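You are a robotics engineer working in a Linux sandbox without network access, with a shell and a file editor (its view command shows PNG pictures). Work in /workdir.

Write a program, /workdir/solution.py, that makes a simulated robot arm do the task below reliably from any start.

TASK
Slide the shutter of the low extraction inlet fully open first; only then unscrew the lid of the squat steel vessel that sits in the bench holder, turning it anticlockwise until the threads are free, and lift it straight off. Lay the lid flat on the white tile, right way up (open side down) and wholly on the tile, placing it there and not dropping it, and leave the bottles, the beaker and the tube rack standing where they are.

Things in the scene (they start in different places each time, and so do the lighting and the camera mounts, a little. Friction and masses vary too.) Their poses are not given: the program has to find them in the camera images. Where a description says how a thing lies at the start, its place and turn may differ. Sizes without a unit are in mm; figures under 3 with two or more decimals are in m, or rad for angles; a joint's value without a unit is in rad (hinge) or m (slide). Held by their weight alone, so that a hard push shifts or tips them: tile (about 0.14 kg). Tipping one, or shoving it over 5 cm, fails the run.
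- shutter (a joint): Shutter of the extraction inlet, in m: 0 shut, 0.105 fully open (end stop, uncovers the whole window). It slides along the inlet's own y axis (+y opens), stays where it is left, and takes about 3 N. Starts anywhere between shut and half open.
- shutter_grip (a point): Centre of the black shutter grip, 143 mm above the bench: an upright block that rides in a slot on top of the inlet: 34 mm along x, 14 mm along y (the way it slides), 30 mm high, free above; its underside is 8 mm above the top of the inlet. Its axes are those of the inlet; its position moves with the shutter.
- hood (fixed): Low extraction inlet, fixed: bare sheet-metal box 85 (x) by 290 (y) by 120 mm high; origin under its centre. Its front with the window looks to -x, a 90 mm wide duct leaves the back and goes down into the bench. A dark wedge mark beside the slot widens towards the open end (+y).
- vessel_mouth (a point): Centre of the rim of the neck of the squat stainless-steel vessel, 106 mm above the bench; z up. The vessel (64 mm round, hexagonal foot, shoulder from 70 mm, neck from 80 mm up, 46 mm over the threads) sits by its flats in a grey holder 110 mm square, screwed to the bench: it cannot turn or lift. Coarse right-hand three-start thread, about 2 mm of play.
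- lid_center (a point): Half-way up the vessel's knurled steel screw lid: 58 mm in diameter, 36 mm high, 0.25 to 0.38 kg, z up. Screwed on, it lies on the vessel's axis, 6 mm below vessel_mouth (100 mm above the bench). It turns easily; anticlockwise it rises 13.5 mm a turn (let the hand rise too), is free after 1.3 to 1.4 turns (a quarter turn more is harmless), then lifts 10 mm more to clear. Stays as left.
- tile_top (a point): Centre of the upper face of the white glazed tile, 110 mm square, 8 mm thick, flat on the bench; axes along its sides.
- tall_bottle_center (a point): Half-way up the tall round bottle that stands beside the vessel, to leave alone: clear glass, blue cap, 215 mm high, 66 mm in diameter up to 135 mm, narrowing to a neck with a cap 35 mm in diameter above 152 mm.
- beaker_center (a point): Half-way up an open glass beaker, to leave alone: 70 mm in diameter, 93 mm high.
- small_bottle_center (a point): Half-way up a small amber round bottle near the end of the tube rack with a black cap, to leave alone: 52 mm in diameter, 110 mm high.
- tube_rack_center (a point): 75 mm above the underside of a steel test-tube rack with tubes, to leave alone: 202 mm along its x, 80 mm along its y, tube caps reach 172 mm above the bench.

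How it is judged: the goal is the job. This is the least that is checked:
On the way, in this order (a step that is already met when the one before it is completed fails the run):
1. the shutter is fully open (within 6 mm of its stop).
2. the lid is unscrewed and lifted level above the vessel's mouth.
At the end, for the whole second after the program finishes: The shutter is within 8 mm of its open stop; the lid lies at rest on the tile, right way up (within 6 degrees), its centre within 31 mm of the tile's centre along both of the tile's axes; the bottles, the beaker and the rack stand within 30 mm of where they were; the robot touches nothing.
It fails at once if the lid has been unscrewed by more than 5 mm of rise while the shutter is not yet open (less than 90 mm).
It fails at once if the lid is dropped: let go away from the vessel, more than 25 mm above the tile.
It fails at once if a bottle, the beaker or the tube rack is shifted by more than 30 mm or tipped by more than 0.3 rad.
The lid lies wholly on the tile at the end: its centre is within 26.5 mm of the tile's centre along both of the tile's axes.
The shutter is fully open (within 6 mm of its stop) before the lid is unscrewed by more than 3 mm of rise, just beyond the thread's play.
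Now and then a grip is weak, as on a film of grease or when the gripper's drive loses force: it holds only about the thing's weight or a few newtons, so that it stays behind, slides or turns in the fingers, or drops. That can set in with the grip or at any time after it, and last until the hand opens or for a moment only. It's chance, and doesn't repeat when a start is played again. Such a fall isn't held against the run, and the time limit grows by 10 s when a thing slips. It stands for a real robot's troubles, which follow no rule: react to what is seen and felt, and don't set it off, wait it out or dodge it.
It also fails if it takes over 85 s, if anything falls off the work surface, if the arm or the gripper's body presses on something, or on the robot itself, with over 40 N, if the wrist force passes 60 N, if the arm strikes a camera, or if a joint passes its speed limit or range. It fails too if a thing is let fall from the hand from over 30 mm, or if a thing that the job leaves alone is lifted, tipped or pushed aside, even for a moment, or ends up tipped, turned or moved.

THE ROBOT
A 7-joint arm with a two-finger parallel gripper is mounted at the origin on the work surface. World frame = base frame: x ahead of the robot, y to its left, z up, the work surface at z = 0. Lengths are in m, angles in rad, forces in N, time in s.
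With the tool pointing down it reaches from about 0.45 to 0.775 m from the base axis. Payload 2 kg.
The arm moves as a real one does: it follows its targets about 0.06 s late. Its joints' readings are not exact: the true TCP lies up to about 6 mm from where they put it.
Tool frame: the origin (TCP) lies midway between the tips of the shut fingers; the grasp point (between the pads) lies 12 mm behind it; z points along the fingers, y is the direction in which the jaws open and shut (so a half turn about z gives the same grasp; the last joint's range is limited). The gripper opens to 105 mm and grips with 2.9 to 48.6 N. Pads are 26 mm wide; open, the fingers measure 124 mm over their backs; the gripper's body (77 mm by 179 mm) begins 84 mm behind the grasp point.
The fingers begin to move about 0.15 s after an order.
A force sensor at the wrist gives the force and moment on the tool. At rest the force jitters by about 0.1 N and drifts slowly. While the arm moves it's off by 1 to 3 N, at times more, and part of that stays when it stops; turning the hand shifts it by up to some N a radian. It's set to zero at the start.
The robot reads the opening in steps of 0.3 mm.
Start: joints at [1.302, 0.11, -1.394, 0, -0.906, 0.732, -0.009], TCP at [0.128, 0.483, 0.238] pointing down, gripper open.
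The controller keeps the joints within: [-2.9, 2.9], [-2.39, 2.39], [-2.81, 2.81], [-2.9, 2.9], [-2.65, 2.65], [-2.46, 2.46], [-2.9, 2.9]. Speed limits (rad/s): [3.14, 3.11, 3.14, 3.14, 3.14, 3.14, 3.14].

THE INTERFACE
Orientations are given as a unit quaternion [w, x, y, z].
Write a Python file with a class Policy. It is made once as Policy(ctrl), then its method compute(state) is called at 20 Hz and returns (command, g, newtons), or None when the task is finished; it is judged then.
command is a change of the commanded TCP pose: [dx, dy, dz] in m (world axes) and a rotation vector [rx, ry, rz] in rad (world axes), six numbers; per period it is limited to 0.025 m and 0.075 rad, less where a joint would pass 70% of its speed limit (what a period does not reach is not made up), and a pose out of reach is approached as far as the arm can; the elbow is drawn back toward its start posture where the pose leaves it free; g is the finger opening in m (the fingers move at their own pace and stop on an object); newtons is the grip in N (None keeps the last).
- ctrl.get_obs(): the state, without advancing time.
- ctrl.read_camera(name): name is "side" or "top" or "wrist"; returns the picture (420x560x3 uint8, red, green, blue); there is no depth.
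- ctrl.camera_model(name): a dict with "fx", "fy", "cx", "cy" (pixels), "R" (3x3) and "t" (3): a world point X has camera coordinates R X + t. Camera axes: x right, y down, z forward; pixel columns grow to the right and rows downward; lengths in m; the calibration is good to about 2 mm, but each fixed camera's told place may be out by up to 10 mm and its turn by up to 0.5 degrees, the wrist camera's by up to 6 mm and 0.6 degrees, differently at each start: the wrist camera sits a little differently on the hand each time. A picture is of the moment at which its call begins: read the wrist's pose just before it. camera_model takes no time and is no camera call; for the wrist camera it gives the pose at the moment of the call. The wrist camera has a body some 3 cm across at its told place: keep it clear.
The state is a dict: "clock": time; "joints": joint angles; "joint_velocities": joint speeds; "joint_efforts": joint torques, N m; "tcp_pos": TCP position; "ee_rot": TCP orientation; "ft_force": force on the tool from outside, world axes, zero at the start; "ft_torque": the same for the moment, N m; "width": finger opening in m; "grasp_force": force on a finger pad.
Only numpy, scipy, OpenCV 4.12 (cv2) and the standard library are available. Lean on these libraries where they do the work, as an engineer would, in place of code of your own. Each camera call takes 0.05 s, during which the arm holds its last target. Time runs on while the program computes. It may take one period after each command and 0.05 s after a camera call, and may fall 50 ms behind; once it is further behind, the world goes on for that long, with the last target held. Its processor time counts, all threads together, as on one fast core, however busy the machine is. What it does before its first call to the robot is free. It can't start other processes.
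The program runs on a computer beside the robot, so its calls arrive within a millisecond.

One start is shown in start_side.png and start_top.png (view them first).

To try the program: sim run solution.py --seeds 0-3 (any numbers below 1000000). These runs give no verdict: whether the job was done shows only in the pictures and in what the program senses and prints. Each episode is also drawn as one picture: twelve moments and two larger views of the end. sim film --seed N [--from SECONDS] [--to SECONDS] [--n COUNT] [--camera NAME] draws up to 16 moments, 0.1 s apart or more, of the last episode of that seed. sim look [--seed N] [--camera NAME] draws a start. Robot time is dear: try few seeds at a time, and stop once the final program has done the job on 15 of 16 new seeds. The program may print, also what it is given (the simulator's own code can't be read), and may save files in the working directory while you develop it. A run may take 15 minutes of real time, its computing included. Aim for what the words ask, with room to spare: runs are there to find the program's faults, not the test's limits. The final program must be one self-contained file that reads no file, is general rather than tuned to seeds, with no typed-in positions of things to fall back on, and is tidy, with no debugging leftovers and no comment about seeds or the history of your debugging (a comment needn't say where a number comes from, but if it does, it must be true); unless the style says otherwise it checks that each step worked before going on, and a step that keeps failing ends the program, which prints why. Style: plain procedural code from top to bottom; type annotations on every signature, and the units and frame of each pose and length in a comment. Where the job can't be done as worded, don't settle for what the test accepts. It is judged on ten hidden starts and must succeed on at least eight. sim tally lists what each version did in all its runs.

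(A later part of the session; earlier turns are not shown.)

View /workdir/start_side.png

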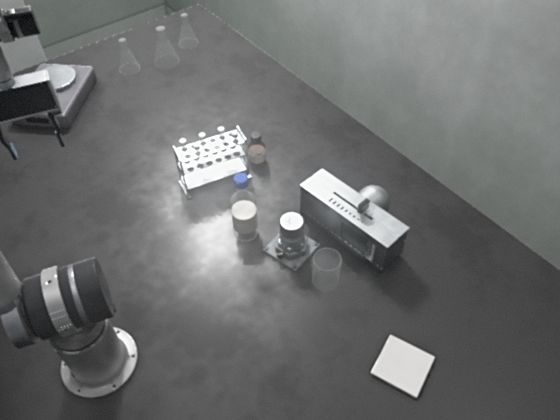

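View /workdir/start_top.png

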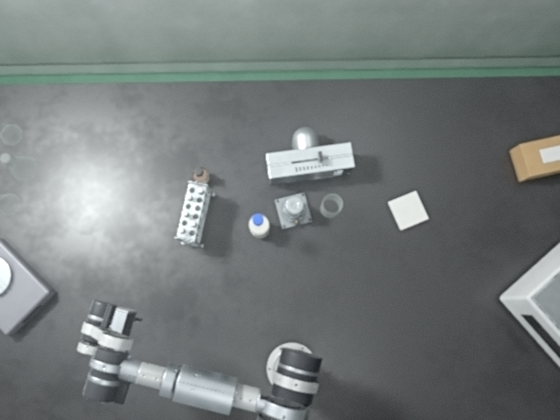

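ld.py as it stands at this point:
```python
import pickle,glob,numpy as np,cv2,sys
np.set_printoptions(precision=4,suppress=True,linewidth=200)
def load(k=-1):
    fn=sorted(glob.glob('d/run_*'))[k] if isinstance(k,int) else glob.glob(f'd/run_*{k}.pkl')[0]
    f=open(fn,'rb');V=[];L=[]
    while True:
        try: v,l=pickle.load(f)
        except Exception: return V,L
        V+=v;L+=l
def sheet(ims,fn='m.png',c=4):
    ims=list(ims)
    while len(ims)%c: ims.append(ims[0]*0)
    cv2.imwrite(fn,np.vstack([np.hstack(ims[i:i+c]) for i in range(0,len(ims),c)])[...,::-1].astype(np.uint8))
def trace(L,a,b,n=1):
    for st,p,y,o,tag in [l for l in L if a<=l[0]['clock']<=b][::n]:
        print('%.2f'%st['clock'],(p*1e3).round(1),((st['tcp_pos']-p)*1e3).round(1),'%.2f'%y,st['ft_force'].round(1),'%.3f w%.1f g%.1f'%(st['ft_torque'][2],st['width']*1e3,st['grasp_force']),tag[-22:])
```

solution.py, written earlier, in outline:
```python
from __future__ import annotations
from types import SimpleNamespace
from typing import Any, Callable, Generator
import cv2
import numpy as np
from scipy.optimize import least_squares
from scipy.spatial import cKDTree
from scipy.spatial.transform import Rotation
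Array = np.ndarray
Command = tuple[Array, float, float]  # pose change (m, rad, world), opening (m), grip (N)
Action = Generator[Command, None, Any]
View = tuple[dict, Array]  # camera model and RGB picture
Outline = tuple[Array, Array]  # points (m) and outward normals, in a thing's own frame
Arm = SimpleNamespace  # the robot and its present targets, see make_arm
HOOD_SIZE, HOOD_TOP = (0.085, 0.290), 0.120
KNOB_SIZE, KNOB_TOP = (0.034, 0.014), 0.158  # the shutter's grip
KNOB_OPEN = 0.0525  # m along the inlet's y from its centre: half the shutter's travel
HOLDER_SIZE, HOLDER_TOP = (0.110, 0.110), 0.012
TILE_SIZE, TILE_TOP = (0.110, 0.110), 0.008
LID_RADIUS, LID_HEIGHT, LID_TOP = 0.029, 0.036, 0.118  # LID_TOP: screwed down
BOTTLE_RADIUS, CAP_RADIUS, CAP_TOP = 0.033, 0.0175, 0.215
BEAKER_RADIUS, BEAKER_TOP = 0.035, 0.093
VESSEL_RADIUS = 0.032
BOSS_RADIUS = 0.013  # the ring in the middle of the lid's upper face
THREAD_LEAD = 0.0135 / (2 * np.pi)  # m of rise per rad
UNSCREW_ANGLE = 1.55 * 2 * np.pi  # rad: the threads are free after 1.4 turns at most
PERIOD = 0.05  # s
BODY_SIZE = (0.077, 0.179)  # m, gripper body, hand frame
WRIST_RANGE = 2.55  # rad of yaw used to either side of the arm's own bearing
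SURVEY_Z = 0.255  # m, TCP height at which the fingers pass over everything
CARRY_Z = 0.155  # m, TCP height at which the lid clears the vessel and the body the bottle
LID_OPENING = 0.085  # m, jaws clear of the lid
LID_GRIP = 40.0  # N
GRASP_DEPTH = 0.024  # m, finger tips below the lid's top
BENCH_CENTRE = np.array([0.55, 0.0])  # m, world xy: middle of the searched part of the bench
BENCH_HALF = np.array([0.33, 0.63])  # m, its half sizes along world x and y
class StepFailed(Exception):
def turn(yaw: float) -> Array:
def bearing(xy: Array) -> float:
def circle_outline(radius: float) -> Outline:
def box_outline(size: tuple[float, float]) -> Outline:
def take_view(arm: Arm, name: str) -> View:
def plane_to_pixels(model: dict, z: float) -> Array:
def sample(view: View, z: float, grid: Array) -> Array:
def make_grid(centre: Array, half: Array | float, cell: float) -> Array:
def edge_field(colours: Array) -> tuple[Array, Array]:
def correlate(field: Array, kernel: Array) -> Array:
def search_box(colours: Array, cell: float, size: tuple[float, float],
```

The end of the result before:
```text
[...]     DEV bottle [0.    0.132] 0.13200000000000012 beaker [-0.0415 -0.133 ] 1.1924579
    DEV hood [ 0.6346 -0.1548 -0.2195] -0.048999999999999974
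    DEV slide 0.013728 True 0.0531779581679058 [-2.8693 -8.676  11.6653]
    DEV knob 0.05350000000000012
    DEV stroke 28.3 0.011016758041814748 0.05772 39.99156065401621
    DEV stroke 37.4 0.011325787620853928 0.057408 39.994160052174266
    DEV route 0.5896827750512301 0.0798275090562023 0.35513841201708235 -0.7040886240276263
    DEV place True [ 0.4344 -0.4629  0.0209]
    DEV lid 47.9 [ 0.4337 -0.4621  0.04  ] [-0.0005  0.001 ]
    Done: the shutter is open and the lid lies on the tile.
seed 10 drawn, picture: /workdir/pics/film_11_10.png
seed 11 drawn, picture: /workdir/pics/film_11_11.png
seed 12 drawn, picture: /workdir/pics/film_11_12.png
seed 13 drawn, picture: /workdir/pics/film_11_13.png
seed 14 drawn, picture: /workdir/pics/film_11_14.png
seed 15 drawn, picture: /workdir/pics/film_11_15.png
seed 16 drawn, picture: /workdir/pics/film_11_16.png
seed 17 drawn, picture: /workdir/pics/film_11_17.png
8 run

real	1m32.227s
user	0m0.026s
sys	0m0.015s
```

```bash
cd /workdir; cat > inj.txt <<'E'

_s2=step;_sense=sense;_I=dict(n=0,done=False,fake=False)
def sense(arm,key):
    if _I['fake'] and key=='width': return np.array(.0575)
    return _sense(arm,key)
def step(arm,shift,spin=0.):
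    c,o,g=_s2(arm,shift,spin);tag=_L[-1][-1]
    where,a,b,kind=MODE
    _I['fake']=False
    if where in tag:
        _I['n']+=1
        if a<=_I['n']<b:
            if kind=='weak': g=2.9
            else: o=.061;_I['fake']=kind=='slip'
    return c,o,g
E
inj(){ (cat solution.py wrap.txt inj.txt; echo "MODE=$2") > dev_$1.py; sim run dev_$1.py --seeds $1 | grep -v "DEV \(vessel\|bottle\|hood\|slide\|knob\)"; }; declare -f inj > inj.sh
inj 10 "('turn_lid',0,70,'slip')"; inj 11 "('lay_lid',20,30,'open')"; inj 12 "('lift_lid',3,12,'open')"; inj 13 "('unscrew_lid',250,420,'weak')"; inj 14 "('lay_lid',7,15,'open')"
```

```text
seed 10: ran (68.03 s, 1.03 s of it while the program computed)
  peaks (forces smoothed over 0.04 s; joint_speed as a share of its limit): {'wrist_N': 23.37, 'joint_speed': 0.47}
  printed:
    d/run_1799217467424.pkl
    DEV stroke 26.6 0.005108803219191507 0.05772 39.957429495216275
    DEV stroke 35.7 0.011428115362010466 0.057408 39.99942152062431
    DEV lid 38.6 [0.5416 0.0509 0.1222] [-0.0352  0.2882]
    The lid is not on the middle of the tile; taking it again.
    DEV stroke 48.1 0.009090506285368533 0.057408 39.95600429395836
    DEV stroke 55.8 0.007077900474364601 0.05772 39.92723293960517
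    DEV route 0.3054881284341481 0.04852409210105363 0.5439607665323652 -0.4799785416349416
    DEV place True [ 0.5771 -0.2371  0.0149]
    DEV lid 66.7 [ 0.5759 -0.2381  0.04  ] [-0.0009 -0.0008]
    Done: the shutter is open and the lid lies on the tile.
seed 10 drawn, picture: /workdir/pics/film_12_10.png
1 run
seed 11: ran (58.16 s, 0.66 s of it while the program computed)
  peaks (forces smoothed over 0.04 s; joint_speed as a share of its limit): {'wrist_N': 21.95, 'joint_speed': 0.46}
  printed:
    d/run_1799217524365.pkl
    DEV stroke 28.1 0.01091341127074874 0.05772 39.992577614611946
    DEV stroke 37.2 0.010866376765167038 0.05772 39.99881359166466
    DEV route 0.5093515626212953 0.08292245014177833 0.4027518757013647 0.031134782133869443
    DEV lid 44.2 [0.3584 0.1593 0.04  ] [ 0.0048 -0.2518]
    The lid is not on the middle of the tile; taking it again.
    DEV route 0.2519443080457485 0.14275889475572834 0.39272484134315094 0.017185560079525874
    DEV place True [0.3536 0.4115 0.0246]
    DEV lid 56.9 [0.3627 0.4083 0.04  ] [ 0.0091 -0.0028]
    Done: the shutter is open and the lid lies on the tile.
seed 11 drawn, picture: /workdir/pics/film_13_11.png
1 run
seed 12: ran (60.82 s, 0.87 s of it while the program computed)
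  peaks (forces smoothed over 0.04 s; joint_speed as a share of its limit): {'wrist_N': 19.98, 'joint_speed': 0.46}
  printed:
    d/run_1799217574263.pkl
    DEV stroke 28.2 0.010876122543569178 0.05772 39.99077325104736
    The grip on the lid is poor; gripping again.
    DEV stroke 38.7 0.011227817210014035 0.057408 39.99724876717664
    DEV route 0.38356933583690916 0.0802865912193536 0.4854049935739438 -0.5108004105365755
    DEV lid 43.3 [0.4844 0.0306 0.1428] [0.0343 0.3147]
    The lid is not on the middle of the tile; taking it again.
    DEV stroke 50.3 0.0003715893545950949 0.05772 39.99984926311299
    DEV route 0.38362394771611014 0.08063398211173656 0.48599015684477576 0.03353573259806564
    DEV place True [ 0.4504 -0.2839  0.0231]
    DEV lid 59.5 [ 0.45   -0.2844  0.04  ] [-0.0002 -0.0003]
    Done: the shutter is open and the lid lies on the tile.
seed 12 drawn, picture: /workdir/pics/film_14_12.png
1 run
seed 13: ran (38.09 s, 1.09 s of it while the program computed)
  peaks (forces smoothed over 0.04 s; joint_speed as a share of its limit): {'wrist_N': 18.1, 'joint_speed': 0.45}
  printed:
    d/run_1799217636200.pkl
    DEV stroke 28.2 0.01101793998079946 0.05772 39.99220343423076
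    The grip on the lid is poor; gripping again.
    The grip on the lid is poor; gripping again.
    The grip on the lid is poor; gripping again.
    Stopped: the fingers get no firm grip on the lid.
seed 13 drawn, picture: /workdir/pics/film_15_13.png
1 run
seed 14: ran (53.98 s, 1.08 s of it while the program computed)
  peaks (forces smoothed over 0.04 s; joint_speed as a share of its limit): {'wrist_N': 18.56, 'joint_speed': 0.49}
  printed:
    d/run_1799217669182.pkl
    DEV stroke 27.9 0.01093577120909267 0.057408 39.993500336422585
    DEV stroke 37.0 0.011089335881027326 0.057408 39.994824416935444
    DEV route 0.2219683491015931 0.08635192050323447 0.4735110700845432 -1.610330109260352
    DEV lid 42.3 [ 0.4578 -0.2122  0.04  ] [0.0325 0.0338]
    The lid is not on the middle of the tile; taking it again.
    The grip on the lid is poor; gripping again.
    The grip on the lid is poor; gripping again.
    The grip on the lid is poor; gripping again.
    Stopped: the fingers get no firm grip on the lid.
seed 14 drawn, picture: /workdir/pics/film_16_14.png
1 run
```

```bash
cd /workdir; python3 -c "
from ld import *
ims=[]
for k in ['467424','524365','574263','669182']:
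    V,L=load(k);ims+=[v[2][1] for v in V[7:9]]
sheet(ims);
V,L=load('467424');trace(L,35.6,37.2,2);print();trace(L,44,48.4,5)
V,L=load('524365');trace(L,40.3,41.6,2)"; sim film --seed 14 --from 39.3 --to 40.8 --n 12 --camera side
```

View /workdir/m.png

```text
35.63 [541.6  50.9 114.9] [0.8 0.1 0.9] 2.53 [ 0.5 -0.5 -0.1] 0.011 w57.4 g40.0 crew_lid/turn_lid/step
35.73 [541.6  50.9 115. ] [0.7 0.1 0.9] 2.53 [ 0.5 -0.5 -0.3] -0.000 w57.4 g40.0 unscrew_lid/feel/step
35.83 [541.6  50.9 115.4] [0.7 0.1 0.6] 2.53 [ 0.8 -0.5 -0.5] -0.011 w57.4 g40.0 unscrew_lid/feel/step
35.93 [541.6  50.9 116.6] [ 0.3  0.1 -0.6] 2.53 [ 0.9 -0.7 -1.1] 0.022 w57.4 g40.0 unscrew_lid/feel/step
36.03 [541.6  50.9 118.4] [-0.8  0.  -1.9] 2.53 [ 0.2 -0.6 -3.4] 0.029 w57.4 g40.0 unscrew_lid/feel/step
36.13 [540.7  50.9 116.9] [-0.  -0.   0.1] 2.53 [  2.4  -1.9 -15.8] 0.028 w57.4 g40.0 lid/set_jaws/rest/step
36.23 [540.7  50.9 116.9] [ 0.  -0.   0.2] 2.53 [  2.5  -2.2 -19.3] 0.047 w57.4 g40.0 lid/set_jaws/rest/step
36.33 [540.7  50.9 116.9] [0.2 0.  1. ] 2.53 [ 0.7 -0.3  0.7] 0.009 w61.2 g0.0 lid/set_jaws/rest/step
36.43 [540.7  50.9 116.9] [0.7 0.1 2.6] 2.53 [ 0.7 -0.8  0.2] 0.022 w76.4 g0.0 lid/set_jaws/rest/step
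36.53 [540.7  50.9 116.9] [0.8 0.1 2.9] 2.53 [ 0.1 -0.7  0.3] 0.009 w83.9 g0.0 lid/set_jaws/rest/step
36.63 [540.7  50.9 116.9] [0.8 0.1 2.8] 2.53 [ 0.1 -0.7  0.2] 0.014 w84.9 g0.0 lid/set_jaws/rest/step
36.73 [540.7  50.9 118.9] [0.8 0.1 0.9] 2.53 [ 0.  -0.6  0.2] 0.006 w84.9 g0.0 id/look/rise/move/step
36.83 [540.7  50.9 129.8] [ 0.8  0.1 -9.5] 2.53 [ 1.  -0.7 -0.6] 0.015 w84.9 g0.0 id/look/rise/move/step
36.93 [540.7  50.9 151.8] [ -2.4  -0.2 -24.1] 2.53 [-1.3 -0.1 -1.7] 0.018 w84.9 g0.0 id/look/rise/move/step
37.03 [540.7  50.9 179.1] [ -1.8  -0.1 -29.2] 2.53 [ 1.5 -2.9 -1.8] 0.012 w84.9 g0.0 id/look/rise/move/step
37.13 [540.7  50.9 206.7] [ -0.3   0.  -27.9] 2.53 [-0.  -1.7  1.2] 0.030 w84.9 g0.0 id/look/rise/move/step

44.03 [542.1  50.9  98.2] [-0.2  0.1  0.5] -1.86 [-0.2 -0.  -0.1] -0.012 w84.9 g0.0 d/reach_down/feel/step
44.28 [542.1  50.9  98.2] [0.  0.1 0.4] -1.86 [ 0.1 -0.3  0.3] 0.004 w84.9 g0.0 lid/grip_lid/rest/step
44.53 [542.1  50.9  98.2] [0.  0.1 0.4] -1.86 [ 0.3 -0.3  0.3] -0.009 w81.1 g0.0 lid/set_jaws/rest/step
44.78 [542.1  50.9  98.2] [0.3 0.5 0.4] -1.86 [ 0.4 -0.8  0.6] 0.000 w57.4 g40.0 crew_lid/grip_lid/step
45.03 [542.1  50.9  98.2] [0.3 0.5 0.4] -1.86 [ 0.4 -0.8  0.5] 0.011 w57.4 g40.0 crew_lid/turn_lid/step
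45.28 [542.1  50.9  98.6] [0.3 0.5 0. ] -1.67 [-0.7 -0.1  4.7] -0.066 w57.4 g40.0 crew_lid/turn_lid/step
45.53 [542.   50.9 101.5] [ 0.3  0.5 -2.4] -1.32 [-4.6 -1.3 21.9] -0.302 w57.4 g40.0 crew_lid/turn_lid/step
45.78 [541.9  50.9 104.1] [-0.1  0.4 -4.1] -0.95 [-3.3 -0.9 10.4] -0.139 w57.4 g40.0 crew_lid/turn_lid/step
46.03 [541.9  50.9 105.8] [-0.5  0.4 -4.9] -0.59 [-1.4 -3.2  8.2] -0.092 w57.4 g39.9 crew_lid/turn_lid/step
46.28 [541.9  50.8 106.9] [-0.7  0.4 -5.2] -0.23 [-1.  -3.6  5.9] -0.099 w57.4 g39.9 crew_lid/turn_lid/step
46.53 [541.9  50.7 107.9] [-0.6  0.5 -5.3] 0.13 [-1.4 -3.4  4.6] -0.058 w57.4 g39.9 crew_lid/turn_lid/step
46.78 [541.9  50.6 108.8] [-0.5  0.6 -5.3] 0.49 [ 0.7 -3.7  3.6] -0.057 w57.4 g39.9 crew_lid/turn_lid/step
47.03 [541.9  50.5 109.7] [-0.4  0.7 -5.4] 0.85 [ 1.  -4.7  2.8] -0.061 w57.4 g39.9 crew_lid/turn_lid/step
47.28 [541.9  50.5 110.5] [ 0.   0.8 -5.3] 1.21 [-0.3 -1.9  2.7] -0.011 w57.4 g39.9 crew_lid/turn_lid/step
47.53 [541.9  50.4 111.2] [ 0.2  0.9 -5.3] 1.58 [ 1.  -3.7  2. ] -0.048 w57.4 g39.9 crew_lid/turn_lid/step
47.78 [541.9  50.4 112. ] [ 0.5  0.9 -5.3] 1.93 [-0.6 -2.3  2.6] -0.008 w57.4 g39.9 crew_lid/turn_lid/step
48.03 [541.9  50.4 112.2] [ 0.5  1.  -5.1] 2.04 [-0.3 -1.7  1.6] -0.010 w57.4 g40.0 crew_lid/turn_lid/step
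48.28 [542.2  51.4 107.2] [-0.6 -0.1  0.1] 2.04 [-0.2 -0.9 -0.2] 0.027 w57.4 g40.0 lid/set_jaws/rest/step
40.31 [383.8 123.5 155. ] [  7.6 -28.    2.4] 2.37 [ 1.8 -0.6 -2. ] -0.001 w57.7 g40.0 lay_lid/step
40.41 [377.9 147.6 155. ] [  6.8 -28.2   2.5] 2.37 [ 1.   0.9 -1. ] 0.003 w60.5 g0.0 lay_lid/step
40.51 [372.5 171.9 155. ] [  4.2 -29.1   2.1] 2.38 [ 2.2  0.4 -0.5] -0.009 w60.8 g0.0 lay_lid/step
40.61 [367.7 196.2 155. ] [  2.7 -29.8   1.7] 2.38 [1.1 0.4 0.1] 0.015 w60.8 g0.0 lay_lid/step
40.71 [363.3 220.7 155. ] [  3.  -29.9   1.8] 2.38 [ 0.7 -0.   0.1] -0.021 w61.2 g0.0 lay_lid/step
40.81 [359.5 245.2 155. ] [  2.8 -30.1   1.8] 2.38 [-1.3 -1.  -0.6] -0.010 w61.2 g0.0 lay_lid/step
40.91 [357.7 257.5 155. ] [  0.9 -18.    1.9] 2.38 [-1.1 -0.6  2. ] 0.013 w50.2 g0.0 lid/set_jaws/rest/step
41.01 [357.7 257.5 155. ] [-0.6 -2.1  1.5] 2.38 [-0.4  1.7  0.8] -0.003 w33.7 g0.0 lid/set_jaws/rest/step
41.11 [357.7 257.5 155. ] [-1.1 -2.   1.2] 2.38 [-0.1 -0.2 -0.1] 0.005 w28.7 g0.0 lid/set_jaws/rest/step
41.21 [357.7 257.5 155. ] [-0.5 -1.6  1.4] 2.38 [ 0.2 -0.3  0.6] -0.012 w44.0 g0.0 lid/set_jaws/rest/step
41.31 [357.7 257.5 155. ] [-0.2 -1.5  0.9] 2.38 [ 0.  -0.4  0.5] 0.004 w61.2 g0.0 lid/set_jaws/rest/step
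41.41 [357.7 257.5 155. ] [ 0.3 -1.1  0.8] 2.38 [ 0.3 -0.5  0.2] 0.007 w78.3 g0.0 lid/set_jaws/rest/step
41.51 [357.7 257.5 155. ] [ 0.5 -0.9  0.7] 2.38 [ 0.  -0.2  0.2] 0.020 w84.2 g0.0 lid/set_jaws/rest/step
picture: /workdir/pics/part_0_14.png
```

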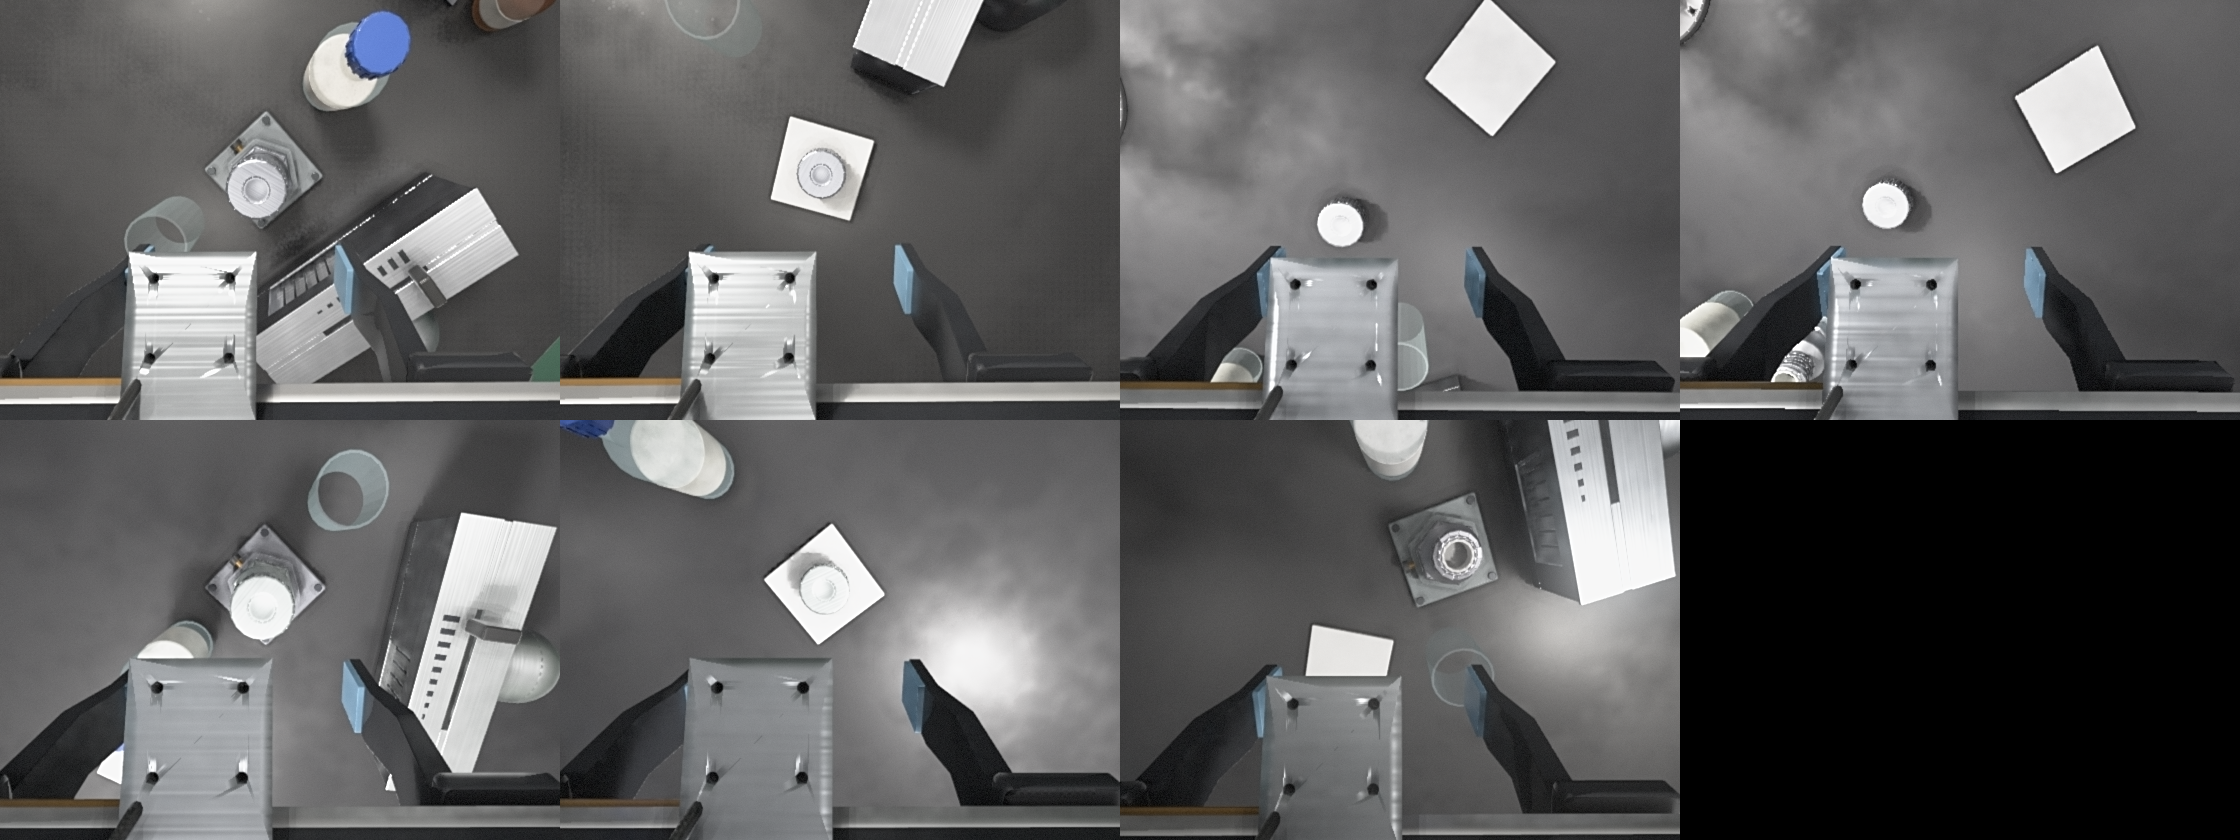

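View /workdir/pics/part_0_14.png

```bash
cd /workdir; cat > t3.py <<'E'
from ld import *; from solution import *
ims=[]
for k in range(1,14):
    V,L=load(k); sc=read_layout(V[0][2])
    if k<9:
        g=make_grid(BENCH_CENTRE,BENCH_HALF,.002);im=sample(V[0][2],.1,g).astype(np.uint8)
        r,room=plan_route(sc.vessel,sc.tile[:2],sc.clutter)
        for P,c in((sc.clutter,(255,0,0)),(r,(0,255,0))):
            for p in P: cv2.circle(im,tuple(((p-g[0,0])/.002).astype(int)),1,c,-1)
        ims.append(im)
    for i,v in enumerate(V):
        if i in(0,4,5,6):continue
        st=v[1];xy=st['tcp_pos'][:2]+turn(measured_yaw(st))@[.02,0]
        z=.118 if i<4 else .128 if np.linalg.norm(xy-sc.vessel)<.04 else .04
        g=make_grid(xy,.16,.001);c=sample(v[2],z,g);s=search_ring(c,.001,.029);at=best_cell(s)
        s2=s*(np.linalg.norm(g-g[at],axis=2)>.02)
        inner=[search_ring(c,.001,r)[at[0]-1:at[0]+2,at[1]-1:at[1]+2].max() for r in(.013,.018,.021,.023)]
        print(k,i,z,'%.2f %.2f'%(s[at],s2.max()),np.round(inner,2))
sheet(ims)
E
python3 t3.py
```

View /workdir/m.png

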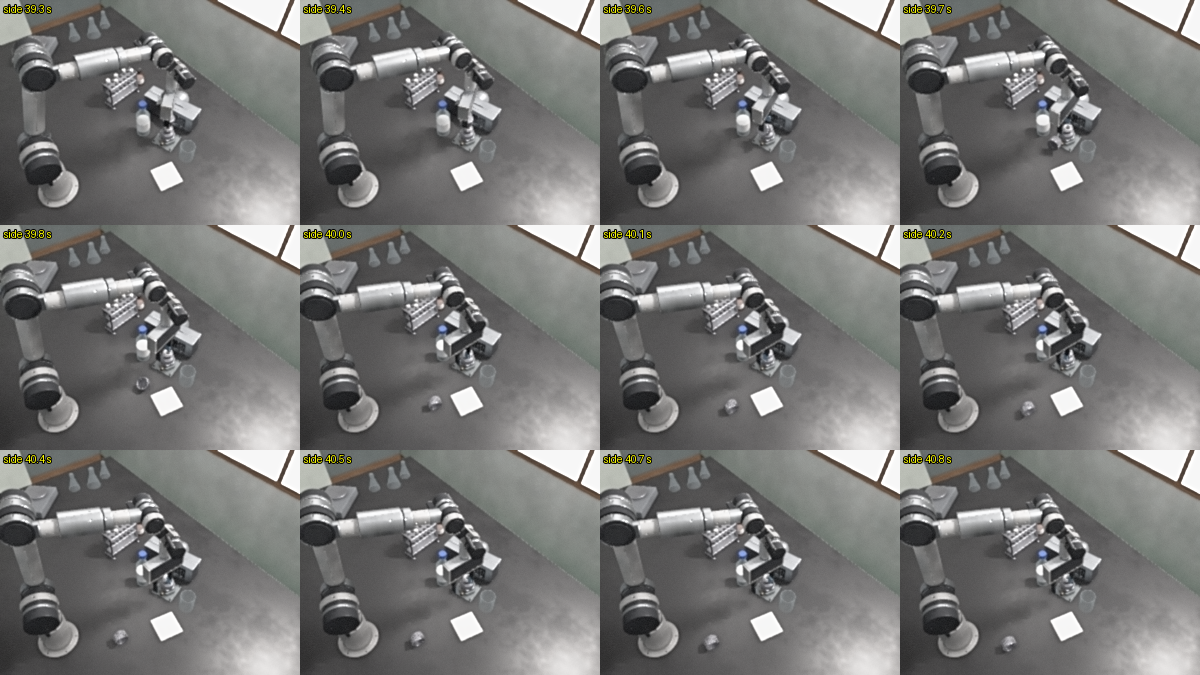

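```text
1 1 0.118 0.66 0.53 [0.18 0.05 0.02 0.08]
1 2 0.118 0.59 0.58 [0.14 0.1  0.05 0.17]
1 3 0.118 0.59 0.39 [0.28 0.04 0.04 0.14]
1 7 0.04 0.53 0.22 [ 0.18  0.04 -0.    0.09]
2 1 0.118 0.73 0.41 [0.15 0.12 0.05 0.08]
2 2 0.118 0.69 0.45 [0.22 0.11 0.03 0.13]
2 3 0.118 0.69 0.35 [0.28 0.07 0.03 0.1 ]
2 7 0.04 0.50 0.30 [0.08 0.06 0.02 0.08]
3 1 0.118 0.56 0.39 [0.39 0.11 0.06 0.2 ]
3 2 0.118 0.57 0.48 [0.24 0.14 0.1  0.2 ]
3 3 0.118 0.57 0.56 [0.18 0.13 0.07 0.16]
3 7 0.04 0.63 0.29 [0.37 0.16 0.08 0.26]
4 1 0.118 0.68 0.35 [0.28 0.07 0.04 0.12]
4 2 0.118 0.69 0.51 [0.26 0.12 0.02 0.11]
4 3 0.118 0.67 0.51 [0.12 0.04 0.03 0.06]
4 7 0.04 0.64 0.32 [0.32 0.11 0.04 0.16]
5 1 0.118 0.61 0.39 [0.21 0.13 0.05 0.09]
5 2 0.118 0.61 0.50 [0.26 0.12 0.06 0.14]
5 3 0.118 0.63 0.36 [0.23 0.12 0.06 0.13]
5 7 0.04 0.58 0.27 [0.21 0.17 0.06 0.15]
6 1 0.118 0.70 0.33 [0.22 0.1  0.04 0.07]
6 2 0.118 0.71 0.41 [0.33 0.07 0.05 0.1 ]
6 3 0.118 0.69 0.50 [0.38 0.08 0.01 0.1 ]
6 7 0.04 0.56 0.21 [0.12 0.15 0.02 0.16]
7 1 0.118 0.64 0.38 [0.29 0.16 0.1  0.19]
7 2 0.118 0.54 0.42 [0.24 0.15 0.04 0.1 ]
7 3 0.118 0.62 0.52 [0.35 0.07 0.06 0.11]
7 7 0.04 0.30 0.26 [0.09 0.1  0.12 0.14]
7 8 0.04 0.48 0.27 [0.13 0.12 0.06 0.11]
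8 1 0.118 0.59 0.34 [0.29 0.15 0.04 0.16]
8 2 0.118 0.57 0.45 [0.18 0.13 0.09 0.15]
8 3 0.118 0.65 0.42 [0.3  0.17 0.06 0.1 ]
8 7 0.04 0.62 0.32 [0.4  0.08 0.06 0.19]
9 1 0.118 0.56 0.39 [0.39 0.1  0.05 0.19]
9 2 0.118 0.57 0.48 [0.25 0.11 0.06 0.15]
9 3 0.118 0.57 0.56 [0.18 0.13 0.07 0.16]
9 7 0.128 0.56 0.47 [0.44 0.1  0.08 0.22]
9 8 0.04 0.63 0.31 [0.4  0.17 0.09 0.26]
10 1 0.118 0.66 0.53 [0.18 0.04 0.02 0.09]
10 2 0.118 0.59 0.58 [0.14 0.1  0.05 0.17]
10 3 0.118 0.59 0.38 [0.29 0.04 0.04 0.14]
10 7 0.04 0.83 0.23 [0.12 0.02 0.04 0.14]
10 8 0.04 0.80 0.24 [0.14 0.02 0.04 0.14]
10 9 0.04 0.53 0.24 [0.23 0.06 0.01 0.11]
11 1 0.118 0.73 0.41 [0.15 0.11 0.05 0.08]
11 2 0.118 0.69 0.45 [0.22 0.11 0.03 0.13]
11 3 0.118 0.69 0.34 [0.28 0.07 0.04 0.1 ]
11 7 0.128 0.73 0.56 [0.14 0.09 0.03 0.04]
11 8 0.04 0.53 0.35 [0.07 0.11 0.02 0.12]
12 1 0.118 0.68 0.34 [0.28 0.07 0.05 0.13]
12 2 0.118 0.69 0.51 [0.26 0.12 0.02 0.11]
12 3 0.118 0.67 0.51 [0.12 0.04 0.03 0.06]
13 1 0.118 0.61 0.39 [0.21 0.12 0.05 0.09]
13 2 0.118 0.61 0.50 [0.26 0.13 0.05 0.13]
13 3 0.118 0.63 0.36 [0.24 0.11 0.07 0.12]
13 7 0.04 0.60 0.34 [0.48 0.51 0.08 0.31]
```

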